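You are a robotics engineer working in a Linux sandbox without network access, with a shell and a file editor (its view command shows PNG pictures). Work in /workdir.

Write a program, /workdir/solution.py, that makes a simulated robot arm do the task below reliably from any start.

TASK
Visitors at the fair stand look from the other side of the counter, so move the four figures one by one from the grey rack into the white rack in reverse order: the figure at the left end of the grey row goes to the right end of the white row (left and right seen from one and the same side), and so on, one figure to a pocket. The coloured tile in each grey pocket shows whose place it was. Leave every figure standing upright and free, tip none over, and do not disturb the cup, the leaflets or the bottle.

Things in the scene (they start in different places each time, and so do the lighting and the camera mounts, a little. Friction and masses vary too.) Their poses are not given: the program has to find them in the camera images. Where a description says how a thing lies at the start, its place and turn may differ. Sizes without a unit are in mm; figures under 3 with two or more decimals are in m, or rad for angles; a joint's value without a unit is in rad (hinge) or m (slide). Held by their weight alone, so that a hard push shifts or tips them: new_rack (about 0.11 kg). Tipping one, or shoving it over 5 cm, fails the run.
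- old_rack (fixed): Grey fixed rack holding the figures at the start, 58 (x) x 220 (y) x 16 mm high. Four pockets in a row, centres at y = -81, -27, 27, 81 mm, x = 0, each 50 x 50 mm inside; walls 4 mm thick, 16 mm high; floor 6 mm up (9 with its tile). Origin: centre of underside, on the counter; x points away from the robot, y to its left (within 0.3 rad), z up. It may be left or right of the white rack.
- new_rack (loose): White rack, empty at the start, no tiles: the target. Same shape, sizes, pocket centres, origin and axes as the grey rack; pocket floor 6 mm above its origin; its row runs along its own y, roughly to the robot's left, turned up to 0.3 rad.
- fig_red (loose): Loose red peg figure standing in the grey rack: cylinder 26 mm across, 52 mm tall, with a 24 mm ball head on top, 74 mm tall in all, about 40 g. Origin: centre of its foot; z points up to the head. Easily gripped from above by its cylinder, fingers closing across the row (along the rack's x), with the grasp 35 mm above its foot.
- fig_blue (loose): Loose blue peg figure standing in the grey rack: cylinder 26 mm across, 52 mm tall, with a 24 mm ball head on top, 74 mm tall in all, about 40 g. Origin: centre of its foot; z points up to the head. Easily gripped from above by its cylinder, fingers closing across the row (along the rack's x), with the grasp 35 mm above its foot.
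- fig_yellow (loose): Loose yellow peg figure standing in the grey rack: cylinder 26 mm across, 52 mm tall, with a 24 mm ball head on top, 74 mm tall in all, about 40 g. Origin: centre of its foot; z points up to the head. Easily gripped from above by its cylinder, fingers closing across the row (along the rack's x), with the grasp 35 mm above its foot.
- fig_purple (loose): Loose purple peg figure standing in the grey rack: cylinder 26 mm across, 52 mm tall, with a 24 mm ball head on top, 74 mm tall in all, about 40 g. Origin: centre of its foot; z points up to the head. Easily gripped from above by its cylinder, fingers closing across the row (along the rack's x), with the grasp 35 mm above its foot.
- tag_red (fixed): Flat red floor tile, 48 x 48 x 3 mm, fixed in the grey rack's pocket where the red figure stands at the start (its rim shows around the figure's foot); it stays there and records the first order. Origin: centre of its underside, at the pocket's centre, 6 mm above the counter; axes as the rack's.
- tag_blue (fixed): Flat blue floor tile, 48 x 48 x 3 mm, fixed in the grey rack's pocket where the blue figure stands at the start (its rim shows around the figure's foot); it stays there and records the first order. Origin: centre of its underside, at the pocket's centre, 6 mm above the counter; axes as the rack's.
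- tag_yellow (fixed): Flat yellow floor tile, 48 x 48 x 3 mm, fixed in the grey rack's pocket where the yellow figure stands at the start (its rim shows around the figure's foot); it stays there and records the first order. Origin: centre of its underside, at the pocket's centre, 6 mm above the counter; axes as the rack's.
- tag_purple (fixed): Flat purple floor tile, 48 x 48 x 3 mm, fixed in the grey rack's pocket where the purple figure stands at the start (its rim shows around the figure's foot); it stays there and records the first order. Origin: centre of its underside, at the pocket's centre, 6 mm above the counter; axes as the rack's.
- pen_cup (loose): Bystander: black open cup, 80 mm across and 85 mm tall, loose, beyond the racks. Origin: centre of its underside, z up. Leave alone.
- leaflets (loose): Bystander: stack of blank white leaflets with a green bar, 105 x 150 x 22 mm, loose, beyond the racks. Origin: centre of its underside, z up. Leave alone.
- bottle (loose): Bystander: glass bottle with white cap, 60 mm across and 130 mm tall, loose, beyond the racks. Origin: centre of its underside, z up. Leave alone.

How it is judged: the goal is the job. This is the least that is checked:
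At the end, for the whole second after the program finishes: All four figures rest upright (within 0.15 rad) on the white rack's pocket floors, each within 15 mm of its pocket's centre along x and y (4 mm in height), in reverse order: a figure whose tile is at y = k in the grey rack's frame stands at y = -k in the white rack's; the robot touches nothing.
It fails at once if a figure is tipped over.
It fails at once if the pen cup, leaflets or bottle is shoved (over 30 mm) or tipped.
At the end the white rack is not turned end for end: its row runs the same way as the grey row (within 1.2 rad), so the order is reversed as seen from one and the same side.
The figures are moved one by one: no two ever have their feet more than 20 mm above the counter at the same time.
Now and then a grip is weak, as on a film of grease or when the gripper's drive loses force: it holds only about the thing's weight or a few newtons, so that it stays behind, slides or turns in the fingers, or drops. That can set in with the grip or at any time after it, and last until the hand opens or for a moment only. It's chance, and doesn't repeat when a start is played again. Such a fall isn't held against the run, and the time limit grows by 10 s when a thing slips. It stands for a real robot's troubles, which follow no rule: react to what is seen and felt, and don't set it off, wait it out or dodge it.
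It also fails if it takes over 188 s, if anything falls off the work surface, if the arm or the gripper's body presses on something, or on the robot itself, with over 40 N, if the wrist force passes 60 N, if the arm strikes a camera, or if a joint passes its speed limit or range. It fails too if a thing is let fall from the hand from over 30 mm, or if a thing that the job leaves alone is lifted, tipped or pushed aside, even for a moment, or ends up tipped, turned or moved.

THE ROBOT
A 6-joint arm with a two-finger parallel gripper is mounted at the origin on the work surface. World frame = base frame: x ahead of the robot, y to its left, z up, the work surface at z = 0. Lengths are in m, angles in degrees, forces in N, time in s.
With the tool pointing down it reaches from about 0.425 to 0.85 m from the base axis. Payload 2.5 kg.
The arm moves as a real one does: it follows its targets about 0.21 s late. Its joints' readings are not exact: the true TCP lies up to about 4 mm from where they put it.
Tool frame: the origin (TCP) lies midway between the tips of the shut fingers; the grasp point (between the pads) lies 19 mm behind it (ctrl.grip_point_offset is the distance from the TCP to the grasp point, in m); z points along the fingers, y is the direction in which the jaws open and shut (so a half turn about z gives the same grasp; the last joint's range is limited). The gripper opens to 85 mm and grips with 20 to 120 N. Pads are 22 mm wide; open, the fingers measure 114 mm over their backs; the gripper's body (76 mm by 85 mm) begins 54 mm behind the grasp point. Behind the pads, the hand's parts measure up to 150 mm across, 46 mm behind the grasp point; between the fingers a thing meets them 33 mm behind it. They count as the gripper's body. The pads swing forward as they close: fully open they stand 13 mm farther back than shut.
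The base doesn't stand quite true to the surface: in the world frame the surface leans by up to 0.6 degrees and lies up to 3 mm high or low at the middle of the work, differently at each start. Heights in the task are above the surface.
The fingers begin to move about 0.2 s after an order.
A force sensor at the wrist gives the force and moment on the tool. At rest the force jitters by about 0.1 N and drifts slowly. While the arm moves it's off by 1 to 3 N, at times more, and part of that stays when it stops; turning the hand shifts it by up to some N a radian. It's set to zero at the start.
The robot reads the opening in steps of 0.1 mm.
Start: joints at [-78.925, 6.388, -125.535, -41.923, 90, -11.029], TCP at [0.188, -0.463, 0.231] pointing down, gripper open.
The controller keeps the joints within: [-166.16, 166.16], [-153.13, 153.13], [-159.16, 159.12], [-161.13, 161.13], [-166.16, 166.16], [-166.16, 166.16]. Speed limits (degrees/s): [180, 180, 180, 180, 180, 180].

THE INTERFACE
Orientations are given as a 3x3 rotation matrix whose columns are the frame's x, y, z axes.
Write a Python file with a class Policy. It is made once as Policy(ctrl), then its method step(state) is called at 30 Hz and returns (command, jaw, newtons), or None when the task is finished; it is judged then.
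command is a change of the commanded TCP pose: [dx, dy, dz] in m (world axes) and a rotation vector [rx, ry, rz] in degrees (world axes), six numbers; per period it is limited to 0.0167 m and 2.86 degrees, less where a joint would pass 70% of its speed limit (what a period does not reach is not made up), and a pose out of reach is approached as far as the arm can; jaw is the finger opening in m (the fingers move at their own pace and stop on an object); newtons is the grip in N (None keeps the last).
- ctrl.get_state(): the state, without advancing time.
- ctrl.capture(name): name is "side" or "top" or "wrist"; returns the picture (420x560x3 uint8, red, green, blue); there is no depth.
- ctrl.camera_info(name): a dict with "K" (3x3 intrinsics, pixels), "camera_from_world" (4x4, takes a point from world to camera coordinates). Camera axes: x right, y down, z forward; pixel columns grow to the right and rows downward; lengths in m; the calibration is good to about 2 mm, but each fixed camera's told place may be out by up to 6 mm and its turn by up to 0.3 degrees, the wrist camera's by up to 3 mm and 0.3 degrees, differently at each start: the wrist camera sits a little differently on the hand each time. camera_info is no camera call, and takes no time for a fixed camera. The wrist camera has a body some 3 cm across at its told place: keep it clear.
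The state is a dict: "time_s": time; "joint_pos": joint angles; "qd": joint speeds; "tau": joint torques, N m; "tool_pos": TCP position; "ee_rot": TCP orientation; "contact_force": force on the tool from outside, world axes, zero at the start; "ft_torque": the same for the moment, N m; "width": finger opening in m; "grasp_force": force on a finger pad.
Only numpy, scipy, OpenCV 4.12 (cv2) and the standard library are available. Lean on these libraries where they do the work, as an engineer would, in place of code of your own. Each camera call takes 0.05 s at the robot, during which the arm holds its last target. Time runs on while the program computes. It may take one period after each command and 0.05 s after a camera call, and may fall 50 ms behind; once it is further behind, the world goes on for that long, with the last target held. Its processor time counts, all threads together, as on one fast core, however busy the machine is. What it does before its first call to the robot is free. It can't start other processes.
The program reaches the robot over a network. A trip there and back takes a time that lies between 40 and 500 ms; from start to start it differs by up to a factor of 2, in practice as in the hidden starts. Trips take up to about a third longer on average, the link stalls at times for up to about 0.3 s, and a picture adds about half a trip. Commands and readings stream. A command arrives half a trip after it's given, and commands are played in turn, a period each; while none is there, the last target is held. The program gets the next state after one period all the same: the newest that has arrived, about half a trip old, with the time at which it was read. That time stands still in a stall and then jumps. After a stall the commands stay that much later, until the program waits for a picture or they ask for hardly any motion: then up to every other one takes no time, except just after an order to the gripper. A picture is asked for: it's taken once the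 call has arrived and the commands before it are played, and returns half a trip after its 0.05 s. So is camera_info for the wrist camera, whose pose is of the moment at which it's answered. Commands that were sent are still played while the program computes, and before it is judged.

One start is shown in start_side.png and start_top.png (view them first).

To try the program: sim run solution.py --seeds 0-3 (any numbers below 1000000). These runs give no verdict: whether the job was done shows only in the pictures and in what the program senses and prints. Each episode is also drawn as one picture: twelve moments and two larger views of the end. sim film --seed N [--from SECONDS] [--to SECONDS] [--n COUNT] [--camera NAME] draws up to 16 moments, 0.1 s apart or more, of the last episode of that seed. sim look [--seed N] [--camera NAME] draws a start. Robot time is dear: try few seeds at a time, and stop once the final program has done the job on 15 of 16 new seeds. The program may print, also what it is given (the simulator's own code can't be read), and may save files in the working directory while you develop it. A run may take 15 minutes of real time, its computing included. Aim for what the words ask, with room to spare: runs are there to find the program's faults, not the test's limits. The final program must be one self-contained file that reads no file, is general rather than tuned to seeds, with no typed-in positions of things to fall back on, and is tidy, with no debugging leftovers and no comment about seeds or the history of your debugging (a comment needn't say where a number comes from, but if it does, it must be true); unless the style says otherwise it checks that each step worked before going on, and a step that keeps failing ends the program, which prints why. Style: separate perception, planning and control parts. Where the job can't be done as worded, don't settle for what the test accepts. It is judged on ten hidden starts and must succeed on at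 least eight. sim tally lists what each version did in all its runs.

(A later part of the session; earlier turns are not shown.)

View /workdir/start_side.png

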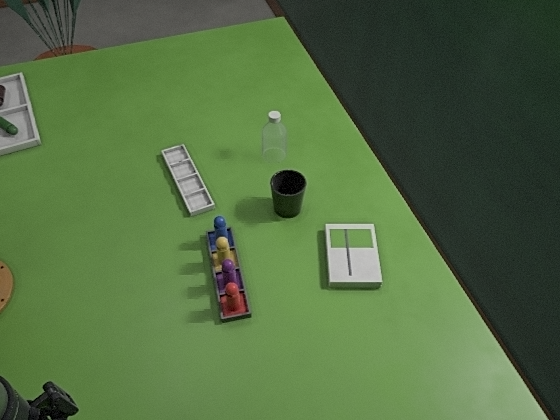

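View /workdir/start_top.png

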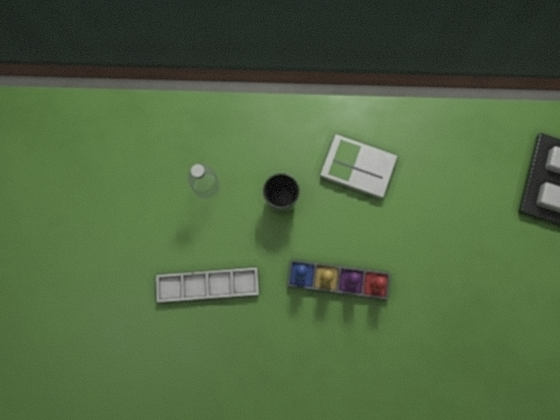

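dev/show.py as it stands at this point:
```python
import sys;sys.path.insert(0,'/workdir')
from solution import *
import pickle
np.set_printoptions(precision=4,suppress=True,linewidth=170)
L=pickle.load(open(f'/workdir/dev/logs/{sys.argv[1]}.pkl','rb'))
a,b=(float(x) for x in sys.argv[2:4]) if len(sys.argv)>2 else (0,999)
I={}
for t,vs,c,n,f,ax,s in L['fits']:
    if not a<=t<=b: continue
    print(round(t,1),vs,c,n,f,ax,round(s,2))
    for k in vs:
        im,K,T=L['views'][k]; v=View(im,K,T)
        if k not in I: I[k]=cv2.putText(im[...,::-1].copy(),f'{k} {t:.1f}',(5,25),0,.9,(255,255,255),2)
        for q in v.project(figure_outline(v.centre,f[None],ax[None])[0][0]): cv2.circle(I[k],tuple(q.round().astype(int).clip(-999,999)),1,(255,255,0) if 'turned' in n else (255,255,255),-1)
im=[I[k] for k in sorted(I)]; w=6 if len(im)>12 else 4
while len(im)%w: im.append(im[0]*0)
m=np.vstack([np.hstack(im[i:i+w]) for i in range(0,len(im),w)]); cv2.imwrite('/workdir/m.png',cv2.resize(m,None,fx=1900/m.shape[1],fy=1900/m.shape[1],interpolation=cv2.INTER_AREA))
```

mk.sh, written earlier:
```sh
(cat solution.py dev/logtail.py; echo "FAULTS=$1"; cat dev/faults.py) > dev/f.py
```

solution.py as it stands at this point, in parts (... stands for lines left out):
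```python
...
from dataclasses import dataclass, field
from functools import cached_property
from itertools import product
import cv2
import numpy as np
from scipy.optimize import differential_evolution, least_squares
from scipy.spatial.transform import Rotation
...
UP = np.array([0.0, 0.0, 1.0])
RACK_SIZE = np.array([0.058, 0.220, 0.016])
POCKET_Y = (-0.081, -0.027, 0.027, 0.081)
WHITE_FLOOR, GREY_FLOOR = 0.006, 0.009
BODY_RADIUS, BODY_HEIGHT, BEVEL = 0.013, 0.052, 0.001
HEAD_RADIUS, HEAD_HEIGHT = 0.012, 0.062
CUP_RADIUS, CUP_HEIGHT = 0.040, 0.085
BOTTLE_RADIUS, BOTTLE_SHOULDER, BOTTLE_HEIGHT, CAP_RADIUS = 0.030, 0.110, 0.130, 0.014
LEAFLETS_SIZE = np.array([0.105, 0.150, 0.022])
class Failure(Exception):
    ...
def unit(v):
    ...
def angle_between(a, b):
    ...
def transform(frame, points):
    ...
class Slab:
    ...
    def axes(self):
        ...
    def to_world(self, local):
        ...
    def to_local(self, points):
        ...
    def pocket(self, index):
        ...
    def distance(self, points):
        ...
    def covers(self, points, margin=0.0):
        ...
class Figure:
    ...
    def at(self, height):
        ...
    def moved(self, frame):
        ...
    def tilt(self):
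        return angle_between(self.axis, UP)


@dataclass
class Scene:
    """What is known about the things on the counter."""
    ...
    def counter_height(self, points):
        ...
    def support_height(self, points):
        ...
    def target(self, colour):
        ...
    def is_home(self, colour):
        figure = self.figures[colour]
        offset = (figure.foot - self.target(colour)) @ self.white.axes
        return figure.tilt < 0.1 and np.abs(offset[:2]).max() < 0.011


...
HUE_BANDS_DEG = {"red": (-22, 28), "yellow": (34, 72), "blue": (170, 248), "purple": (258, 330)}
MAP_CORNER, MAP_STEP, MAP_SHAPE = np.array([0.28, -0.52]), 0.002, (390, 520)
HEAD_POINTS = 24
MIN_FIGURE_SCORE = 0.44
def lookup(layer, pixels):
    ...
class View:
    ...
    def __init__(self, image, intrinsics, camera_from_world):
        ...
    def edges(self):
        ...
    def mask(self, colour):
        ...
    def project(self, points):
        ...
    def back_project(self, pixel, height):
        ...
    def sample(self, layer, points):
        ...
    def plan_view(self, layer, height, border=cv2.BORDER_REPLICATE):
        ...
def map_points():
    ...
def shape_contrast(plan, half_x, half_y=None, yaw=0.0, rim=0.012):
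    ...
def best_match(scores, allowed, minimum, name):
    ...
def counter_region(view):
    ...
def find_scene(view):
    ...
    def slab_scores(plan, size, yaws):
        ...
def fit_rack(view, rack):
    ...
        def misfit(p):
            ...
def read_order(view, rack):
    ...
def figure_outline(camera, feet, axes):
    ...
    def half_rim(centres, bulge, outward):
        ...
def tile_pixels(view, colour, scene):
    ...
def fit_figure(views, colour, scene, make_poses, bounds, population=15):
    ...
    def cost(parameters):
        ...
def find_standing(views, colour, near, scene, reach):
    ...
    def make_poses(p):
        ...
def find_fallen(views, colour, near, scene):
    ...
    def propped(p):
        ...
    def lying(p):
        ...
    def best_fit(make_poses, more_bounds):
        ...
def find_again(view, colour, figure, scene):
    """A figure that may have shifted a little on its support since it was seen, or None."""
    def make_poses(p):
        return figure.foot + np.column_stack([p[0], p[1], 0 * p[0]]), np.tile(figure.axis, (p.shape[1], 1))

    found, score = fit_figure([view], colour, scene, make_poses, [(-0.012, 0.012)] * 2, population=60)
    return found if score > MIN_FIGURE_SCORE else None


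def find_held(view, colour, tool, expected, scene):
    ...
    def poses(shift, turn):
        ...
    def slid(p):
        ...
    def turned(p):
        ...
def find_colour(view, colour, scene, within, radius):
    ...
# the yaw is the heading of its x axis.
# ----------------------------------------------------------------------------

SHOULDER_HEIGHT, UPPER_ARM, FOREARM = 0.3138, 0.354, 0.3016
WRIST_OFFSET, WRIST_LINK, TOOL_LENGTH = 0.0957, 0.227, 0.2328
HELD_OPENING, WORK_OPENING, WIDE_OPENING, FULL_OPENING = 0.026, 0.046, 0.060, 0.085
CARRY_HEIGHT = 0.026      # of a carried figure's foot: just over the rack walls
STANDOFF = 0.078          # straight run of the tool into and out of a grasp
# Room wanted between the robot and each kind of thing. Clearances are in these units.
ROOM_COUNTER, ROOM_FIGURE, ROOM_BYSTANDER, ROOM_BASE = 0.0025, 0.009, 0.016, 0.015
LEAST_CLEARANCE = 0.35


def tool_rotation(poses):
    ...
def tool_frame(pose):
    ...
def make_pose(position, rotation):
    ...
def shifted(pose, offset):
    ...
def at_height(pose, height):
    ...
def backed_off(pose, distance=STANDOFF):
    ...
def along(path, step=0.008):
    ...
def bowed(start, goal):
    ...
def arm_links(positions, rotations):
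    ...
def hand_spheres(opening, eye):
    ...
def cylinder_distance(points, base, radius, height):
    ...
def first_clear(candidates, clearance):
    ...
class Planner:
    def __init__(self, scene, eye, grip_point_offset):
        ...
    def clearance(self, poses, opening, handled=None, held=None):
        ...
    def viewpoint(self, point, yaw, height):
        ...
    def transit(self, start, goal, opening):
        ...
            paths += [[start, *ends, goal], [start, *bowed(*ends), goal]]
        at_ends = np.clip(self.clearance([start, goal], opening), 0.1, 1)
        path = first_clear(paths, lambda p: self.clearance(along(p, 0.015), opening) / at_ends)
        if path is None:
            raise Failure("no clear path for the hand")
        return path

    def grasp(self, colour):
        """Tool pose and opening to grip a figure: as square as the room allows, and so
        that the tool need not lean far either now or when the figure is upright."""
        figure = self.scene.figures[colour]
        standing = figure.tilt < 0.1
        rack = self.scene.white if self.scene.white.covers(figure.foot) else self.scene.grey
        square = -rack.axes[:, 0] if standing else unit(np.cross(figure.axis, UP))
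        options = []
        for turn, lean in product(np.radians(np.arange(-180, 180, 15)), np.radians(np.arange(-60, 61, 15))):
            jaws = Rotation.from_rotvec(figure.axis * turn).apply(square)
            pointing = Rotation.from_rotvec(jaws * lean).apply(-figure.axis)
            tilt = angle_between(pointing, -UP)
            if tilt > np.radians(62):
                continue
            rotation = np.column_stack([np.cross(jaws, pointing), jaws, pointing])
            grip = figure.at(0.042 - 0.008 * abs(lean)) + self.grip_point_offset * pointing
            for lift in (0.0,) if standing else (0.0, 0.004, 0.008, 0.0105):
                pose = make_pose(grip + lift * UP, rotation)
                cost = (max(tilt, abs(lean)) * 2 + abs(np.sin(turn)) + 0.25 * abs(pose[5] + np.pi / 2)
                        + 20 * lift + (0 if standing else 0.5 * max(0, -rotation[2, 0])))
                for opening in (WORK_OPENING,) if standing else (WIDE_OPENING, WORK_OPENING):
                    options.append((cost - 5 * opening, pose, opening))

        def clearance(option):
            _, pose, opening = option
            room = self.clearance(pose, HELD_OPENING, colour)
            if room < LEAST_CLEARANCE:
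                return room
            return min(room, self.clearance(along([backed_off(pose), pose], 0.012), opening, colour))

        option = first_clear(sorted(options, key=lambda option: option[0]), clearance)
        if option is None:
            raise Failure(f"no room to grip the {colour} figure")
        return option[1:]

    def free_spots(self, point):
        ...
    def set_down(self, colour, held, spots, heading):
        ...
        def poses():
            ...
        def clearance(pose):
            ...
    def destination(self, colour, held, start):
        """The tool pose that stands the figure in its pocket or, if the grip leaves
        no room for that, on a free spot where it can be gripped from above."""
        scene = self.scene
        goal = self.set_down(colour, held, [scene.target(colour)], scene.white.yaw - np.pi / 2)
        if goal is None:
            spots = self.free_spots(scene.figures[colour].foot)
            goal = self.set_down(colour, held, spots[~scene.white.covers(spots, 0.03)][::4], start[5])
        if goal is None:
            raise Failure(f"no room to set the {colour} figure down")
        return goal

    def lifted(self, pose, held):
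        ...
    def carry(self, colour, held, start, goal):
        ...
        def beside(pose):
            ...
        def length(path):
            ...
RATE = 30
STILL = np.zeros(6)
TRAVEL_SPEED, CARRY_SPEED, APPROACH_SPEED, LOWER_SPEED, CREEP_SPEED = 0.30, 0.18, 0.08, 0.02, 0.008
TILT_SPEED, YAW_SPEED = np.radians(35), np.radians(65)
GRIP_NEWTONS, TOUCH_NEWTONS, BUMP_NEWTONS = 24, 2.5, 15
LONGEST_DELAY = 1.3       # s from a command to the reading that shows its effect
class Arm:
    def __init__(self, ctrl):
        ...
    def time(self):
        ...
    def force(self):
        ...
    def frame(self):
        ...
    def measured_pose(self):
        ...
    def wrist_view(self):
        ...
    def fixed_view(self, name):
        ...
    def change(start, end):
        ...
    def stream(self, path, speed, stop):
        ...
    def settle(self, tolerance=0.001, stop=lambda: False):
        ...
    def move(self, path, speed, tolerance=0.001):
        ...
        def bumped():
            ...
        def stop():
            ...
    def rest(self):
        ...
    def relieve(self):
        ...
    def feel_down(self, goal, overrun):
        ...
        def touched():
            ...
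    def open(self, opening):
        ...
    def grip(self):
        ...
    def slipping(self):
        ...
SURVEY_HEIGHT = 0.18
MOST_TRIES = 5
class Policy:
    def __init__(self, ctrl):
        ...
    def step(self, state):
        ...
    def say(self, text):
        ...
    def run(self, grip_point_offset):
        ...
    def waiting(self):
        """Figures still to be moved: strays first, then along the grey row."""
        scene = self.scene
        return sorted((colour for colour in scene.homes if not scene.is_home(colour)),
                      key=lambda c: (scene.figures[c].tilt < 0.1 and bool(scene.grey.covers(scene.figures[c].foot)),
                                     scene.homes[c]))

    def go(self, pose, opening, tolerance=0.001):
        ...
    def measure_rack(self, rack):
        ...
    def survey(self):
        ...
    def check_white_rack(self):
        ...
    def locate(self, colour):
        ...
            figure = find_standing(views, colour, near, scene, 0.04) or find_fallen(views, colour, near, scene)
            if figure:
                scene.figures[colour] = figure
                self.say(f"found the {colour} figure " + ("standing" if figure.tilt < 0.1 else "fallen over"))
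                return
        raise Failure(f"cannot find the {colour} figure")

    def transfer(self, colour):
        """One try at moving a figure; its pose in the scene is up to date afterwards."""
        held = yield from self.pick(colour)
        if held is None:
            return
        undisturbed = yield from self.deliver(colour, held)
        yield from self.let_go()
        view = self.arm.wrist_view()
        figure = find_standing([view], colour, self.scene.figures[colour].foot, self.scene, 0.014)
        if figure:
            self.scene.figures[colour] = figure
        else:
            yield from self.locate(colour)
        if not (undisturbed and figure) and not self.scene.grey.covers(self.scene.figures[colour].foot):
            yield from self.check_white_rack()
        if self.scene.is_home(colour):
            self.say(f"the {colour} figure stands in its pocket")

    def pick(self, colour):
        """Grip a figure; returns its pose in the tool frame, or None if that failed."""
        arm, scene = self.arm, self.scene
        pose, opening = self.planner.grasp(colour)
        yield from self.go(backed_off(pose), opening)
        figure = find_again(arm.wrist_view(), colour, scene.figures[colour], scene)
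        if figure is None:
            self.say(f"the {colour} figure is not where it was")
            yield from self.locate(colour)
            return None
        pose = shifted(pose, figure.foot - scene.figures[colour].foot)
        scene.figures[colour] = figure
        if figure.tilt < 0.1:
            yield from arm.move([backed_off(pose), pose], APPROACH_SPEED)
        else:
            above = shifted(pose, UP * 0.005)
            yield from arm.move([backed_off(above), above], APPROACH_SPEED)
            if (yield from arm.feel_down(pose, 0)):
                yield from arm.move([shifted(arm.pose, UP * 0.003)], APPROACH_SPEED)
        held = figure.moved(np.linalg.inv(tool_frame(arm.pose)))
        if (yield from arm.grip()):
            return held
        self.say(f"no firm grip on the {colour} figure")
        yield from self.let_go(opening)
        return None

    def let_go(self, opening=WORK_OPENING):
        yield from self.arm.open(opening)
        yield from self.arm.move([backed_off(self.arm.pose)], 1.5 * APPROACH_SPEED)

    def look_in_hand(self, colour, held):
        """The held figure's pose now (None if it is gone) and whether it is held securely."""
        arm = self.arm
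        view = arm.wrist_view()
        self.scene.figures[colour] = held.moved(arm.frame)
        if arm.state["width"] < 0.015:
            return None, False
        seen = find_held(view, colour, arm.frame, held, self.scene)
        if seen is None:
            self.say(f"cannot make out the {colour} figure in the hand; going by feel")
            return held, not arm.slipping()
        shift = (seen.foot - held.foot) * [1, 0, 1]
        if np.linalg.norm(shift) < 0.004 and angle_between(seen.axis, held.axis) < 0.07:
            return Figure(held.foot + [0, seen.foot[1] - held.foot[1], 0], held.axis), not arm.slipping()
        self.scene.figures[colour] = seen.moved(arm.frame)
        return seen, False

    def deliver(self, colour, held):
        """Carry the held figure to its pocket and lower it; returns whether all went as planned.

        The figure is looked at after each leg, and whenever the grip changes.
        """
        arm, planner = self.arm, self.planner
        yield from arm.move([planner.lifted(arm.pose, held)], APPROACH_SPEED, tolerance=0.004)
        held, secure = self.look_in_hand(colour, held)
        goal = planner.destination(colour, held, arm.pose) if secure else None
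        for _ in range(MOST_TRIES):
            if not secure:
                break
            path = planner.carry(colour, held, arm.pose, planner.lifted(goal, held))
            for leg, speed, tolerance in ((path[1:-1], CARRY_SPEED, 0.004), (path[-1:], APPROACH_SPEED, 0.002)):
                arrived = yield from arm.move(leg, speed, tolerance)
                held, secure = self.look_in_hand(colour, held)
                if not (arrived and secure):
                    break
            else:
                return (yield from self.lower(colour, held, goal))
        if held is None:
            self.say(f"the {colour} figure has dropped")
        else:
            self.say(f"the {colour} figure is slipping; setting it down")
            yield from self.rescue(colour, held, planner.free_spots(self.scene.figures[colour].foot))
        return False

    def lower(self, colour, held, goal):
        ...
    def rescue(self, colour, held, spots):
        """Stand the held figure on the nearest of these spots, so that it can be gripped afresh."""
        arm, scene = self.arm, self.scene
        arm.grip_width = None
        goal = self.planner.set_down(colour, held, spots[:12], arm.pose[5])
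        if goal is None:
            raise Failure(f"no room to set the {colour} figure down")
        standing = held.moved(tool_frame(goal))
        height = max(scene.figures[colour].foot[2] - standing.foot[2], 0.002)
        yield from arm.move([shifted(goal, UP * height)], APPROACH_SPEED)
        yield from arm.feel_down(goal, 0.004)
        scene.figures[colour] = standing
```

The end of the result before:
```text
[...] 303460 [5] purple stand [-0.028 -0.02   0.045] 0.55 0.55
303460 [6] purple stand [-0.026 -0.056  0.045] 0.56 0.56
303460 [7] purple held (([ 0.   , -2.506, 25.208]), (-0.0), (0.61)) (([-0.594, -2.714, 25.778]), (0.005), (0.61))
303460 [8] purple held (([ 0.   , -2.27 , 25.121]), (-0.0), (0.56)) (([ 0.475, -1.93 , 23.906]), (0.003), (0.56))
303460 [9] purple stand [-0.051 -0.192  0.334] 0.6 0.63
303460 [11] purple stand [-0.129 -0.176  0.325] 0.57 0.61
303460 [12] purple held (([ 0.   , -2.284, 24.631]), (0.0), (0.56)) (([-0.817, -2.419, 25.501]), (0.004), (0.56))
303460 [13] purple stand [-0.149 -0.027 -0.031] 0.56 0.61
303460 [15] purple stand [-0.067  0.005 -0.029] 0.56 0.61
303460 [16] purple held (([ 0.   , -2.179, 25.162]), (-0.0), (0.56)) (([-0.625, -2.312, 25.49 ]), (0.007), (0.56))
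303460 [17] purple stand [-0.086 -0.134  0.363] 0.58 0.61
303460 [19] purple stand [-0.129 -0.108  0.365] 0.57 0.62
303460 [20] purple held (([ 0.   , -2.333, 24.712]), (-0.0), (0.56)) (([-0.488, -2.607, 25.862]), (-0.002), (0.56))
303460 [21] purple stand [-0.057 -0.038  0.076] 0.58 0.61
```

```bash
cd /workdir; python3 - <<'E'
s=open('solution.py').read()
def R(a,b):
    global s
    assert s.count(a)==1,(a,s.count(a)); s=s.replace(a,b)
R("if np.linalg.norm(shift) < 0.004 and","if np.linalg.norm(shift) < 0.005 and")
R('''        arm, planner = self.arm, self.planner
        yield from arm.move([planner.lifted(arm.pose, held)], APPROACH_SPEED, tolerance=0.004)
        held, secure = self.look_in_hand(colour, held)
''','''        arm, planner = self.arm, self.planner
        fallen = not self.scene.figures[colour].upright
        yield from arm.move([planner.lifted(arm.pose, held)], APPROACH_SPEED, tolerance=0.004)
        held, secure = self.look_in_hand(colour, held)
        if fallen and held is not None:      # it is bound to shift as the fingers close
            secure = not arm.slipping()
''')
R('''        height = max(scene.figures[colour].foot[2] - standing.foot[2], 0.002)
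        yield from arm.move([shifted(goal, UP * height)], APPROACH_SPEED)
''','''        if scene.figures[colour].tilt > 0.9:
            start, end = (self.planner.lifted(pose, held) for pose in (arm.pose, goal))
            path = self.planner.carry(colour, held, start, end)
        else:
            path = [shifted(goal, UP * max(scene.figures[colour].foot[2] - standing.foot[2], 0.002))]
        yield from arm.move(path, APPROACH_SPEED)
''')
R('''        return angle_between(self.axis, UP)
''','''        return angle_between(self.axis, UP)

    @property
    def upright(self):
        return self.tilt < 0.1
''')
s=s.replace("figure.tilt < 0.1","figure.upright").replace("scene.figures[c].tilt < 0.1","scene.figures[c].upright")
open('solution.py','w').write(s)
E
cat >> dev/faults.py <<'E'
_dl=Policy.deliver
def deliver(self,colour,held):
    k=_n['kind']
    if not(k and k[0]=='tip'): return (yield from _dl(self,colour,held))
    arm,P,sc=self.arm,self.planner,self.scene
    yield from arm.move([P.lifted(arm.pose,held)],.08,.004)
    spot={'grey':sc.grey.pocket(sc.homes[colour]),'white':sc.target(colour),'mid':(sc.grey.origin+sc.white.origin)/2+[k[3],0,0]}[k[1]].copy()
    spot[2]=sc.support_height(spot)
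    g=P.set_down(colour,held,[spot],-np.pi/2)
    yield from arm.move(P.carry(colour,held,arm.pose,P.lifted(g,held))[1:],.2,.004)
    r=Rotation.from_rotvec(np.cross(UP,[np.cos(k[2]),np.sin(k[2]),0])*.5)*tool_rotation(g)
    p=make_pose(spot+UP*.009-r.apply(held.foot),r.as_matrix())
    yield from arm.move([p],.08); sc.figures[colour]=Figure(spot,UP); self.say('TEST: tipping '+colour)
    return False
Policy.deliver=deliver
E
sh dev/mk.sh "{1:('tip','mid',1.3,0.0),3:('tip','mid',3.3,0.03)}"; sim run dev/f.py --seeds 12; sh dev/mk.sh "{1:('tip','grey',3.1,0.0),3:('tip','white',0.2,0.03)}"; sim run dev/f.py --seeds 10
```

```text
seed 12: stopped at 57.80 s: the arm or the gripper's body pressed on something with over 40 N (57.8 s, 2.41 s of it while the program computed)
  peaks (forces smoothed over 0.04 s; joint_speed as a share of its limit): {'wrist_N': 13.52, 'joint_speed': 0.5}
  printed:
       7.4 s  grey row, right to left: red, blue, yellow, purple
      16.0 s  TEST: tipping red
      22.5 s  found the red figure fallen over
      33.0 s  cannot make out the red figure in the hand; going by feel
      36.9 s  cannot make out the red figure in the hand; going by feel
      39.0 s  cannot make out the red figure in the hand; going by feel
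      45.5 s  the red figure stands in its pocket
      55.4 s  TEST: tipping blue
seed 12 drawn, picture: /workdir/pics/film_12_12.png
1 run
seed 10: ran (156.03 s, 7.58 s of it while the program computed)
  peaks (forces smoothed over 0.04 s; joint_speed as a share of its limit): {'wrist_N': 16.62, 'joint_speed': 0.47}
  printed:
       8.8 s  grey row, right to left: purple, blue, red, yellow
      17.4 s  TEST: tipping purple
      24.5 s  found the purple figure fallen over
      33.9 s  cannot make out the purple figure in the hand; going by feel
      38.5 s  cannot make out the purple figure in the hand; going by feel
      40.6 s  cannot make out the purple figure in the hand; going by feel
      55.7 s  TEST: tipping purple
      62.7 s  found the purple figure fallen over
      72.2 s  cannot make out the purple figure in the hand; going by feel
      76.0 s  cannot make out the purple figure in the hand; going by feel
      78.0 s  cannot make out the purple figure in the hand; going by feel
      99.0 s  the purple figure stands in its pocket
     117.5 s  the blue figure stands in its pocket
     134.9 s  the red figure stands in its pocket
     151.7 s  the yellow figure stands in its pocket
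     154.4 s  done: all four figures stand in the white rack in reverse order
    racks [ 0.5472 -0.1874 -0.0015] -0.21 [0.5018 0.1643 0.0014] 0.2
    {'red': [0.6, -1.0, 0.0], 'yellow': [0.7, -1.0, 0.0], 'blue': [1.1, -0.4, 0.0], 'purple': [2.8, 0.1, 0.0]}
    /workdir/dev/logs/56404.pkl
seed 10 drawn, picture: /workdir/pics/film_13_10.png
1 run
```

```bash
cd /workdir; sim film --seed 12 --from 24 --to 58 --n 16; python3 dev/show.py 56404 17 92 | grep -v 'fallen'
```

View /workdir/m.png

View /workdir/pics/film_12_12.png

```text
picture: /workdir/pics/part_0_12.png
19.4 [4] purple find_standing.make_poses [ 0.5165 -0.277   0.0075] [0. 0. 1.] 0.02
24.1 [5, 6] purple find_standing.make_poses [ 0.5107 -0.2791  0.0075] [0. 0. 1.] 0.21
28.7 [7] purple find_again.make_poses [ 0.5028 -0.2583  0.0332] [-0.9342  0.1249 -0.3341] 0.63
33.5 [8] purple find_held.slid [ 0.5211 -0.255   0.0662] [-0.9344  0.1249 -0.3336] 0.28
33.5 [8] purple find_held.turned [ 0.5105 -0.2541  0.0714] [-0.5054  0.3843 -0.7726] 0.34
38.1 [9] purple find_held.slid [0.4954 0.2424 0.0809] [-0.0009  0.0003  1.    ] 0.22
38.1 [9] purple find_held.turned [0.4977 0.2851 0.1016] [-0.0404 -0.7329  0.6792] 0.33
40.3 [10] purple find_held.slid [0.4914 0.2431 0.0114] [-0.0007  0.      1.    ] 0.28
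40.3 [10] purple find_held.turned [0.4985 0.2968 0.0233] [-0.037  -0.6773  0.7347] 0.36
45.6 [11] purple find_standing.make_poses [0.4954 0.2573 0.0074] [0. 0. 1.] 0.62
48.7 [12] purple find_again.make_poses [0.4941 0.2527 0.0074] [0. 0. 1.] 0.67
57.8 [13] purple find_standing.make_poses [0.4972 0.2528 0.0074] [0. 0. 1.] 0.0
62.3 [14, 15] purple find_standing.make_poses [0.5563 0.2315 0.0019] [0. 0. 1.] 0.17
66.8 [17] purple find_again.make_poses [0.5556 0.2271 0.0151] [0.5312 0.8472 0.    ] 0.64
71.8 [18] purple find_held.slid [0.5536 0.22   0.0405] [ 0.5311  0.8473 -0.0006] 0.26
71.8 [18] purple find_held.turned [0.5567 0.2192 0.0286] [ 0.5145  0.821  -0.2475] 0.37
75.6 [19] purple find_held.slid [0.5523 0.2561 0.0085] [-0.001  0.001  1.   ] 0.25
75.6 [19] purple find_held.turned [0.5561 0.2911 0.0291] [-0.0526 -0.7806  0.6228] 0.41
77.6 [20] purple find_held.slid [0.4884 0.2436 0.0107] [-0.0005 -0.      1.    ] 0.32
77.6 [20] purple find_held.turned [0.4916 0.2739 0.0264] [-0.0492 -0.7338  0.6776] 0.4
83.0 [21] purple find_standing.make_poses [0.4922 0.2575 0.0076] [0. 0. 1.] 0.68
86.2 [22] purple find_again.make_poses [0.4897 0.2464 0.0076] [0. 0. 1.] 0.72
89.9 [23] purple find_held.slid [0.4919 0.2469 0.0272] [0.0003 0.0001 1.    ] 0.6
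89.9 [23] purple find_held.turned [0.4918 0.2479 0.027 ] [ 0.0029 -0.0133  0.9999] 0.61
91.5 [24] purple find_held.slid [0.4227 0.231  0.0247] [-0.0004  0.0001  1.    ] 0.54
91.5 [24] purple find_held.turned [0.423  0.2328 0.0223] [-0.0002 -0.001   1.    ] 0.56
```

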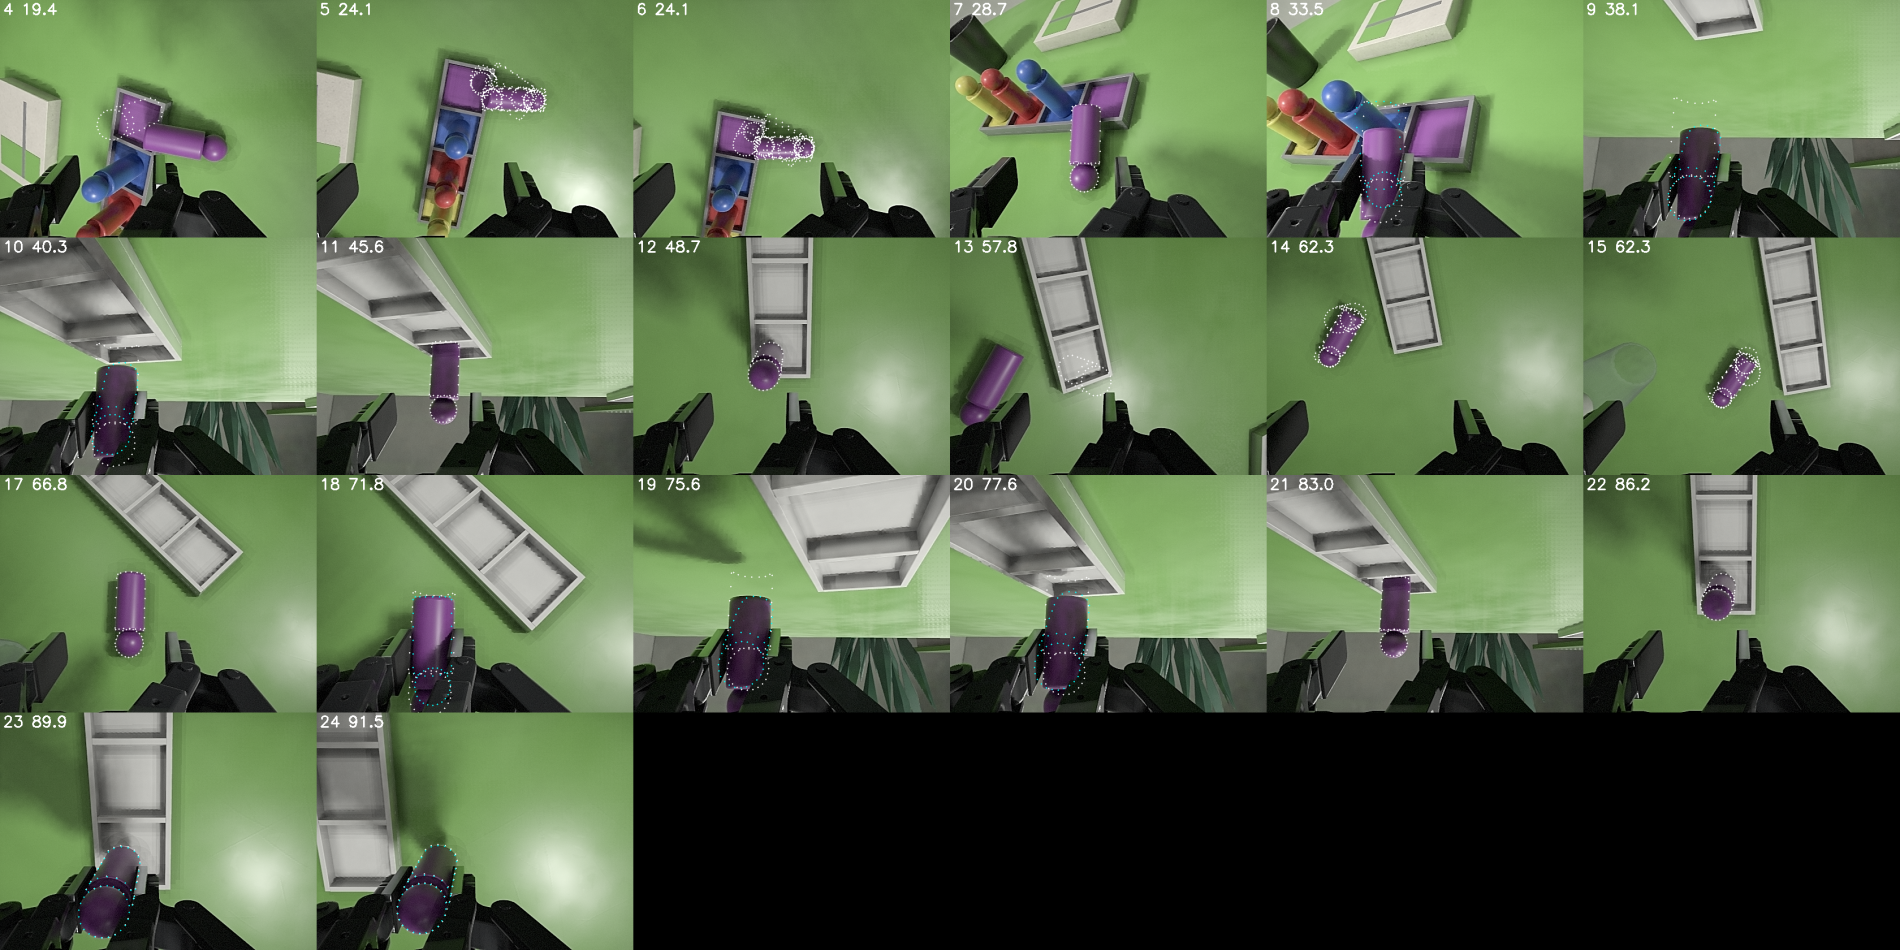

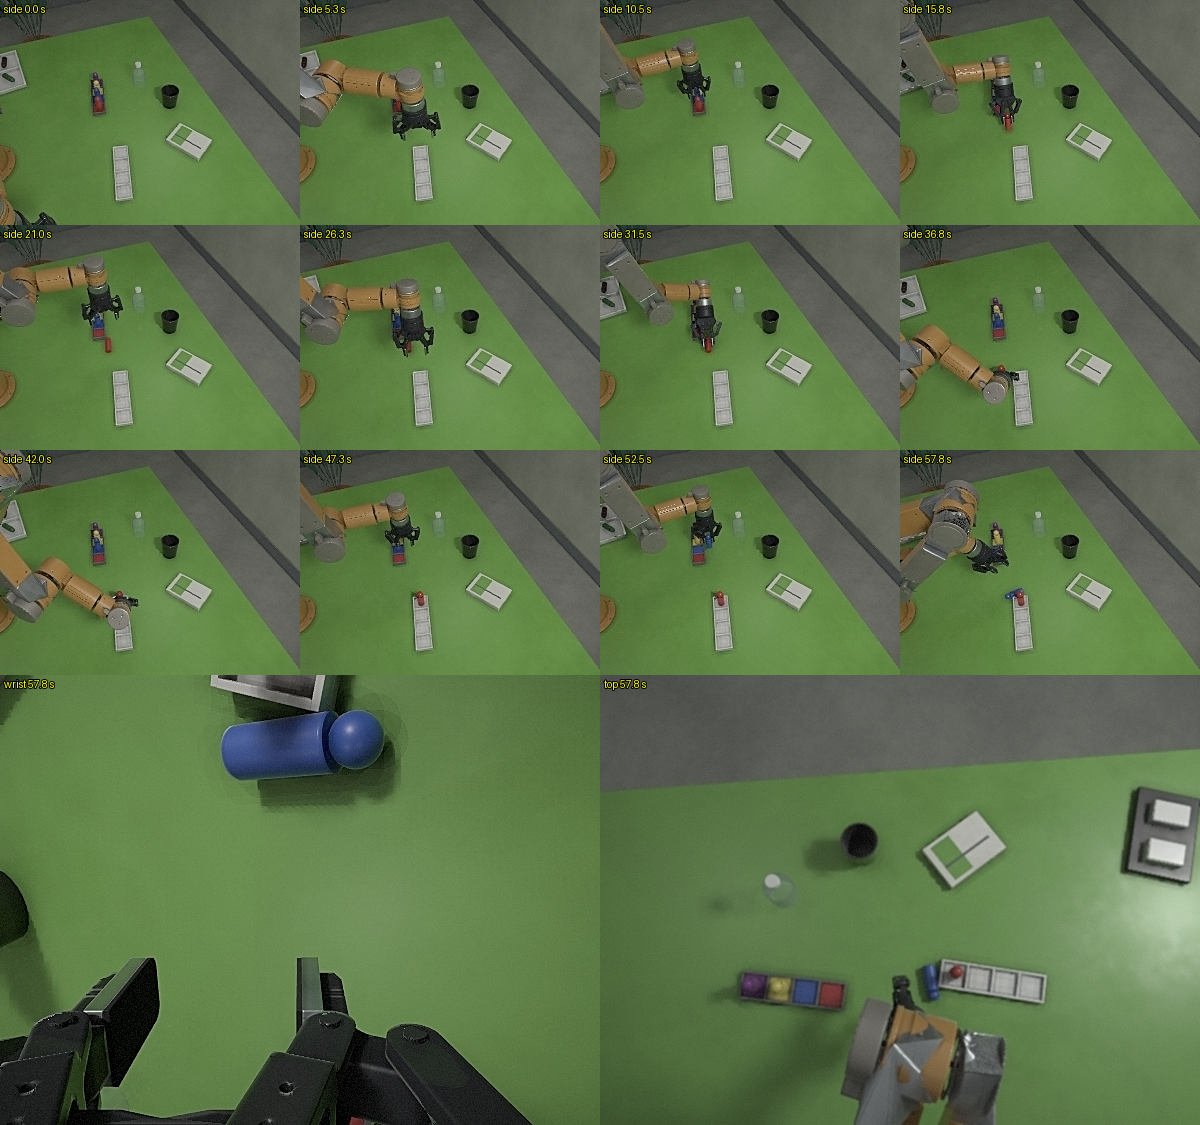

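```bash
cd /workdir; python3 - <<'E'
s=open('solution.py').read()
def R(a,b):
    global s
    assert s.count(a)==1,(a,s.count(a)); s=s.replace(a,b)
a=s.index("    def grasp(self"); b=s.index("        def clearance(option)")
s=s[:a]+'''    def retreat(self, pose, opening, colour):
        """Where the open hand withdraws to: back along its fingers, or else straight up."""
        ends = [backed_off(pose), shifted(pose, UP * STANDOFF)]
        end = first_clear(ends, lambda end: self.clearance(np.linspace(pose, end, 5)[1:], opening, colour))
        return ends[1] if end is None else end

    def grasp(self, colour):
        """Tool pose and opening to grip a figure.

        Best is across the row, or level for a fallen figure; with the tool leaning little,
        both now and once the figure is upright; and with the head in the camera's sight.
        """
        figure = self.scene.figures[colour]
        if figure.upright:
            rack = self.scene.white if self.scene.white.covers(figure.foot) else self.scene.grey
            square, places, openings = -rack.axes[:, 0], [(0.0, 0.0)], [WORK_OPENING]
        else:
            square, openings = unit(np.cross(figure.axis, UP)), [WIDE_OPENING, WORK_OPENING]
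            places = list(product((0.0, -0.01, 0.008), (0.0, 0.004, 0.008, 0.0105)))
        options = []
        for turn, lean in product(np.radians(np.arange(-180, 180, 15)), np.radians(np.arange(-60, 61, 15))):
            jaws = Rotation.from_rotvec(figure.axis * turn).apply(square)
            pointing = Rotation.from_rotvec(jaws * lean).apply(-figure.axis)
            tilt = angle_between(pointing, -UP)
            if tilt > np.radians(62) or abs(jaws[2]) > 0.55:
                continue
            rotation = np.column_stack([np.cross(jaws, pointing), jaws, pointing])
            pose = make_pose(figure.at(GRASP_HEIGHT - 0.008 * abs(lean)) + self.grip_point_offset * pointing, rotation)
            cost = 2 * max(tilt, abs(lean)) + abs(np.sin(turn)) + 0.2 * abs(pose[5] + np.pi / 2)
            cost += 1.0 * (rotation[:, 0] @ figure.axis < HEAD_HIDDEN)
            options += [(cost + 30 * abs(slide) + 20 * lift - 5 * opening,
                         shifted(pose, slide * figure.axis + lift * UP), opening)
                        for (slide, lift), opening in product(places, openings)]

'''+s[b:]
R("STANDOFF = 0.078","GRASP_HEIGHT = 0.042      # above the centre of mass, and keeps the head clear of the linkage\nHEAD_HIDDEN = -0.4        # leaning this far along the tool's x, the head is behind the fingers\nSTANDOFF = 0.078")
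R('''        """The tool pose that stands the figure in its pocket or, if the grip leaves
        no room for that, on a free spot where it can be gripped from above."""
        scene = self.scene
        goal = self.set_down(colour, held, [scene.target(colour)], scene.white.yaw - np.pi / 2)
''','''        """The tool pose that stands the figure in its pocket or, if the grip hides it or
        leaves no room for that, on a free spot where it can be gripped from above."""
        scene, goal = self.scene, None
        if held.axis[0] > HEAD_HIDDEN:
            goal = self.set_down(colour, held, [scene.target(colour)], scene.white.yaw - np.pi / 2)
''')
R('''    def let_go(self, opening=WORK_OPENING):
        yield from self.arm.open(opening)
        yield from self.arm.move([backed_off(self.arm.pose)], 1.5 * APPROACH_SPEED)
''','''    def let_go(self, colour, opening):
        yield from self.arm.open(opening)
        yield from self.arm.move([self.planner.retreat(self.arm.pose, opening, colour)], 1.5 * APPROACH_SPEED)
''')
R("self.let_go(opening)","self.let_go(colour, opening)")
a=s.index("    def transfer("); b=s.index("    def pick(")
s=s[:a]+'''    def transfer(self, colour):
        """One try at moving a figure; its pose in the scene is up to date afterwards."""
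        arm, scene = self.arm, self.scene
        held = yield from self.pick(colour)
        if held is None:
            return
        as_planned = yield from self.deliver(colour, held)
        yield from self.let_go(colour, WORK_OPENING)
        foot = scene.figures[colour].foot
        if np.linalg.norm(arm.pose[3:5]) > 0.3:
            yield from self.go(self.planner.viewpoint(foot, 0, 0.15), WORK_OPENING)
        figure = find_standing([arm.wrist_view()], colour, foot, scene, 0.014)
        if figure:
            scene.figures[colour] = figure
        else:
            yield from self.locate(colour)
        if not (as_planned and figure) and not scene.grey.covers(scene.figures[colour].foot):
            yield from self.check_white_rack()
        if scene.is_home(colour):
            self.say(f"the {colour} figure stands in its pocket")

'''+s[b:]
R('''        pose = shifted(pose, figure.foot - scene.figures[colour].foot)
        scene.figures[colour] = figure
''','''        pose = shifted(pose, figure.foot - scene.figures[colour].foot)
        scene.figures[colour] = figure
        if self.planner.clearance(pose, opening, colour) < LEAST_CLEARANCE / 2:
            return None
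''')
R('''    """A figure that may have shifted a little on its support since it was seen, or None."""
    def make_poses(p):
        return figure.foot + np.column_stack([p[0], p[1], 0 * p[0]]), np.tile(figure.axis, (p.shape[1], 1))

    found, score = fit_figure([view], colour, scene, make_poses, [(-0.012, 0.012)] * 2, population=60)
    return found if score > MIN_FIGURE_SCORE else None
''','''    """A figure that may have shifted or rolled a little since it was seen, or None."""
    if figure.upright:
        return find_standing([view], colour, figure.foot, scene, 0.012)
    rolling = unit(np.cross(figure.axis, UP))

    def make_poses(p):
        return figure.foot + np.outer(p[0], rolling) + np.outer(p[1], figure.axis), np.tile(figure.axis, (p.shape[1], 1))

    found, score = fit_figure([view], colour, scene, make_poses, [(-0.025, 0.025), (-0.012, 0.012)], population=60)
    rolled = (found.foot - figure.foot) @ rolling
    return Figure(figure.foot + rolled * rolling, figure.axis) if score > MIN_FIGURE_SCORE else None
''')
R('''        seen = find_held(view, colour, arm.frame, held, self.scene)
        if seen is None:
''','''        seen = find_held(view, colour, arm.frame, held, self.scene) if held.axis[0] > HEAD_HIDDEN else None
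        if seen is None:
''')
open('solution.py','w').write(s)
t=open('dev/faults.py').read()
t=t.replace("    yield from arm.move([p],.08);","    assert arm_links(p[None,:3],tool_rotation(p[None]).as_matrix())[2][0]>.5\n    yield from arm.move([p],.08);")
open('dev/faults.py','w').write(t)
E
sh dev/mk.sh "{1:('tip','mid',1.3,0.0),3:('tip','white',2.6,0.03)}"; sim run dev/f.py --seeds 14;  sh dev/mk.sh "{1:('open',2,1.0,0.2,0.03),3:('open',3,0.4,0.3,0.03),5:('open',2,0.3,0.3,0.03)}"; sim run dev/f.py --seeds 11
```

```text
seed 14: ran (79.19 s, 4.61 s of it while the program computed)
  peaks (forces smoothed over 0.04 s; joint_speed as a share of its limit): {'wrist_N': 8.68, 'joint_speed': 0.52}
  printed:
       8.0 s  grey row, right to left: red, yellow, blue, purple
      16.7 s  TEST: tipping red
      24.0 s  found the red figure fallen over
      57.9 s  TEST: tipping red
      73.6 s  found the red figure fallen over
      77.6 s  giving up: no room to grip the red figure
    racks [ 0.6307  0.2772 -0.0034] 0.22 [ 0.6258 -0.2517 -0.0001] 0.13
    {'yellow': [75.7, 474.1, -0.3], 'blue': [73.7, 583.4, -0.3], 'purple': [67.1, 685.4, -0.3], 'red': [139.7, 287.5, 12.9]}
    /workdir/dev/logs/599812.pkl
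seed 14 drawn, picture: /workdir/pics/film_14_14.png
1 run
seed 11: ran (61.3 s, 2.23 s of it while the program computed)
  peaks (forces smoothed over 0.04 s; joint_speed as a share of its limit): {'wrist_N': 2.63, 'joint_speed': 0.33}
  printed:
       7.9 s  grey row, right to left: purple, red, yellow, blue
      15.8 s  the purple figure has dropped
      22.1 s  found the purple figure standing
      30.4 s  the purple figure is slipping; setting it down
      49.2 s  the purple figure is slipping; setting it down
      59.9 s  giving up: cannot make out a rack's outline with the wrist camera
    racks [ 0.5423 -0.1806 -0.006 ] -0.28 [ 0.519   0.1273 -0.0061] -0.22
    {'red': [86.5, -346.2, 3.0], 'yellow': [91.1, -244.1, 3.0], 'blue': [94.6, -135.8, 3.0], 'purple': [-11.0, -2.8, 0.0]}
    /workdir/dev/logs/311953.pkl
seed 11 drawn, picture: /workdir/pics/film_15_11.png
1 run
```

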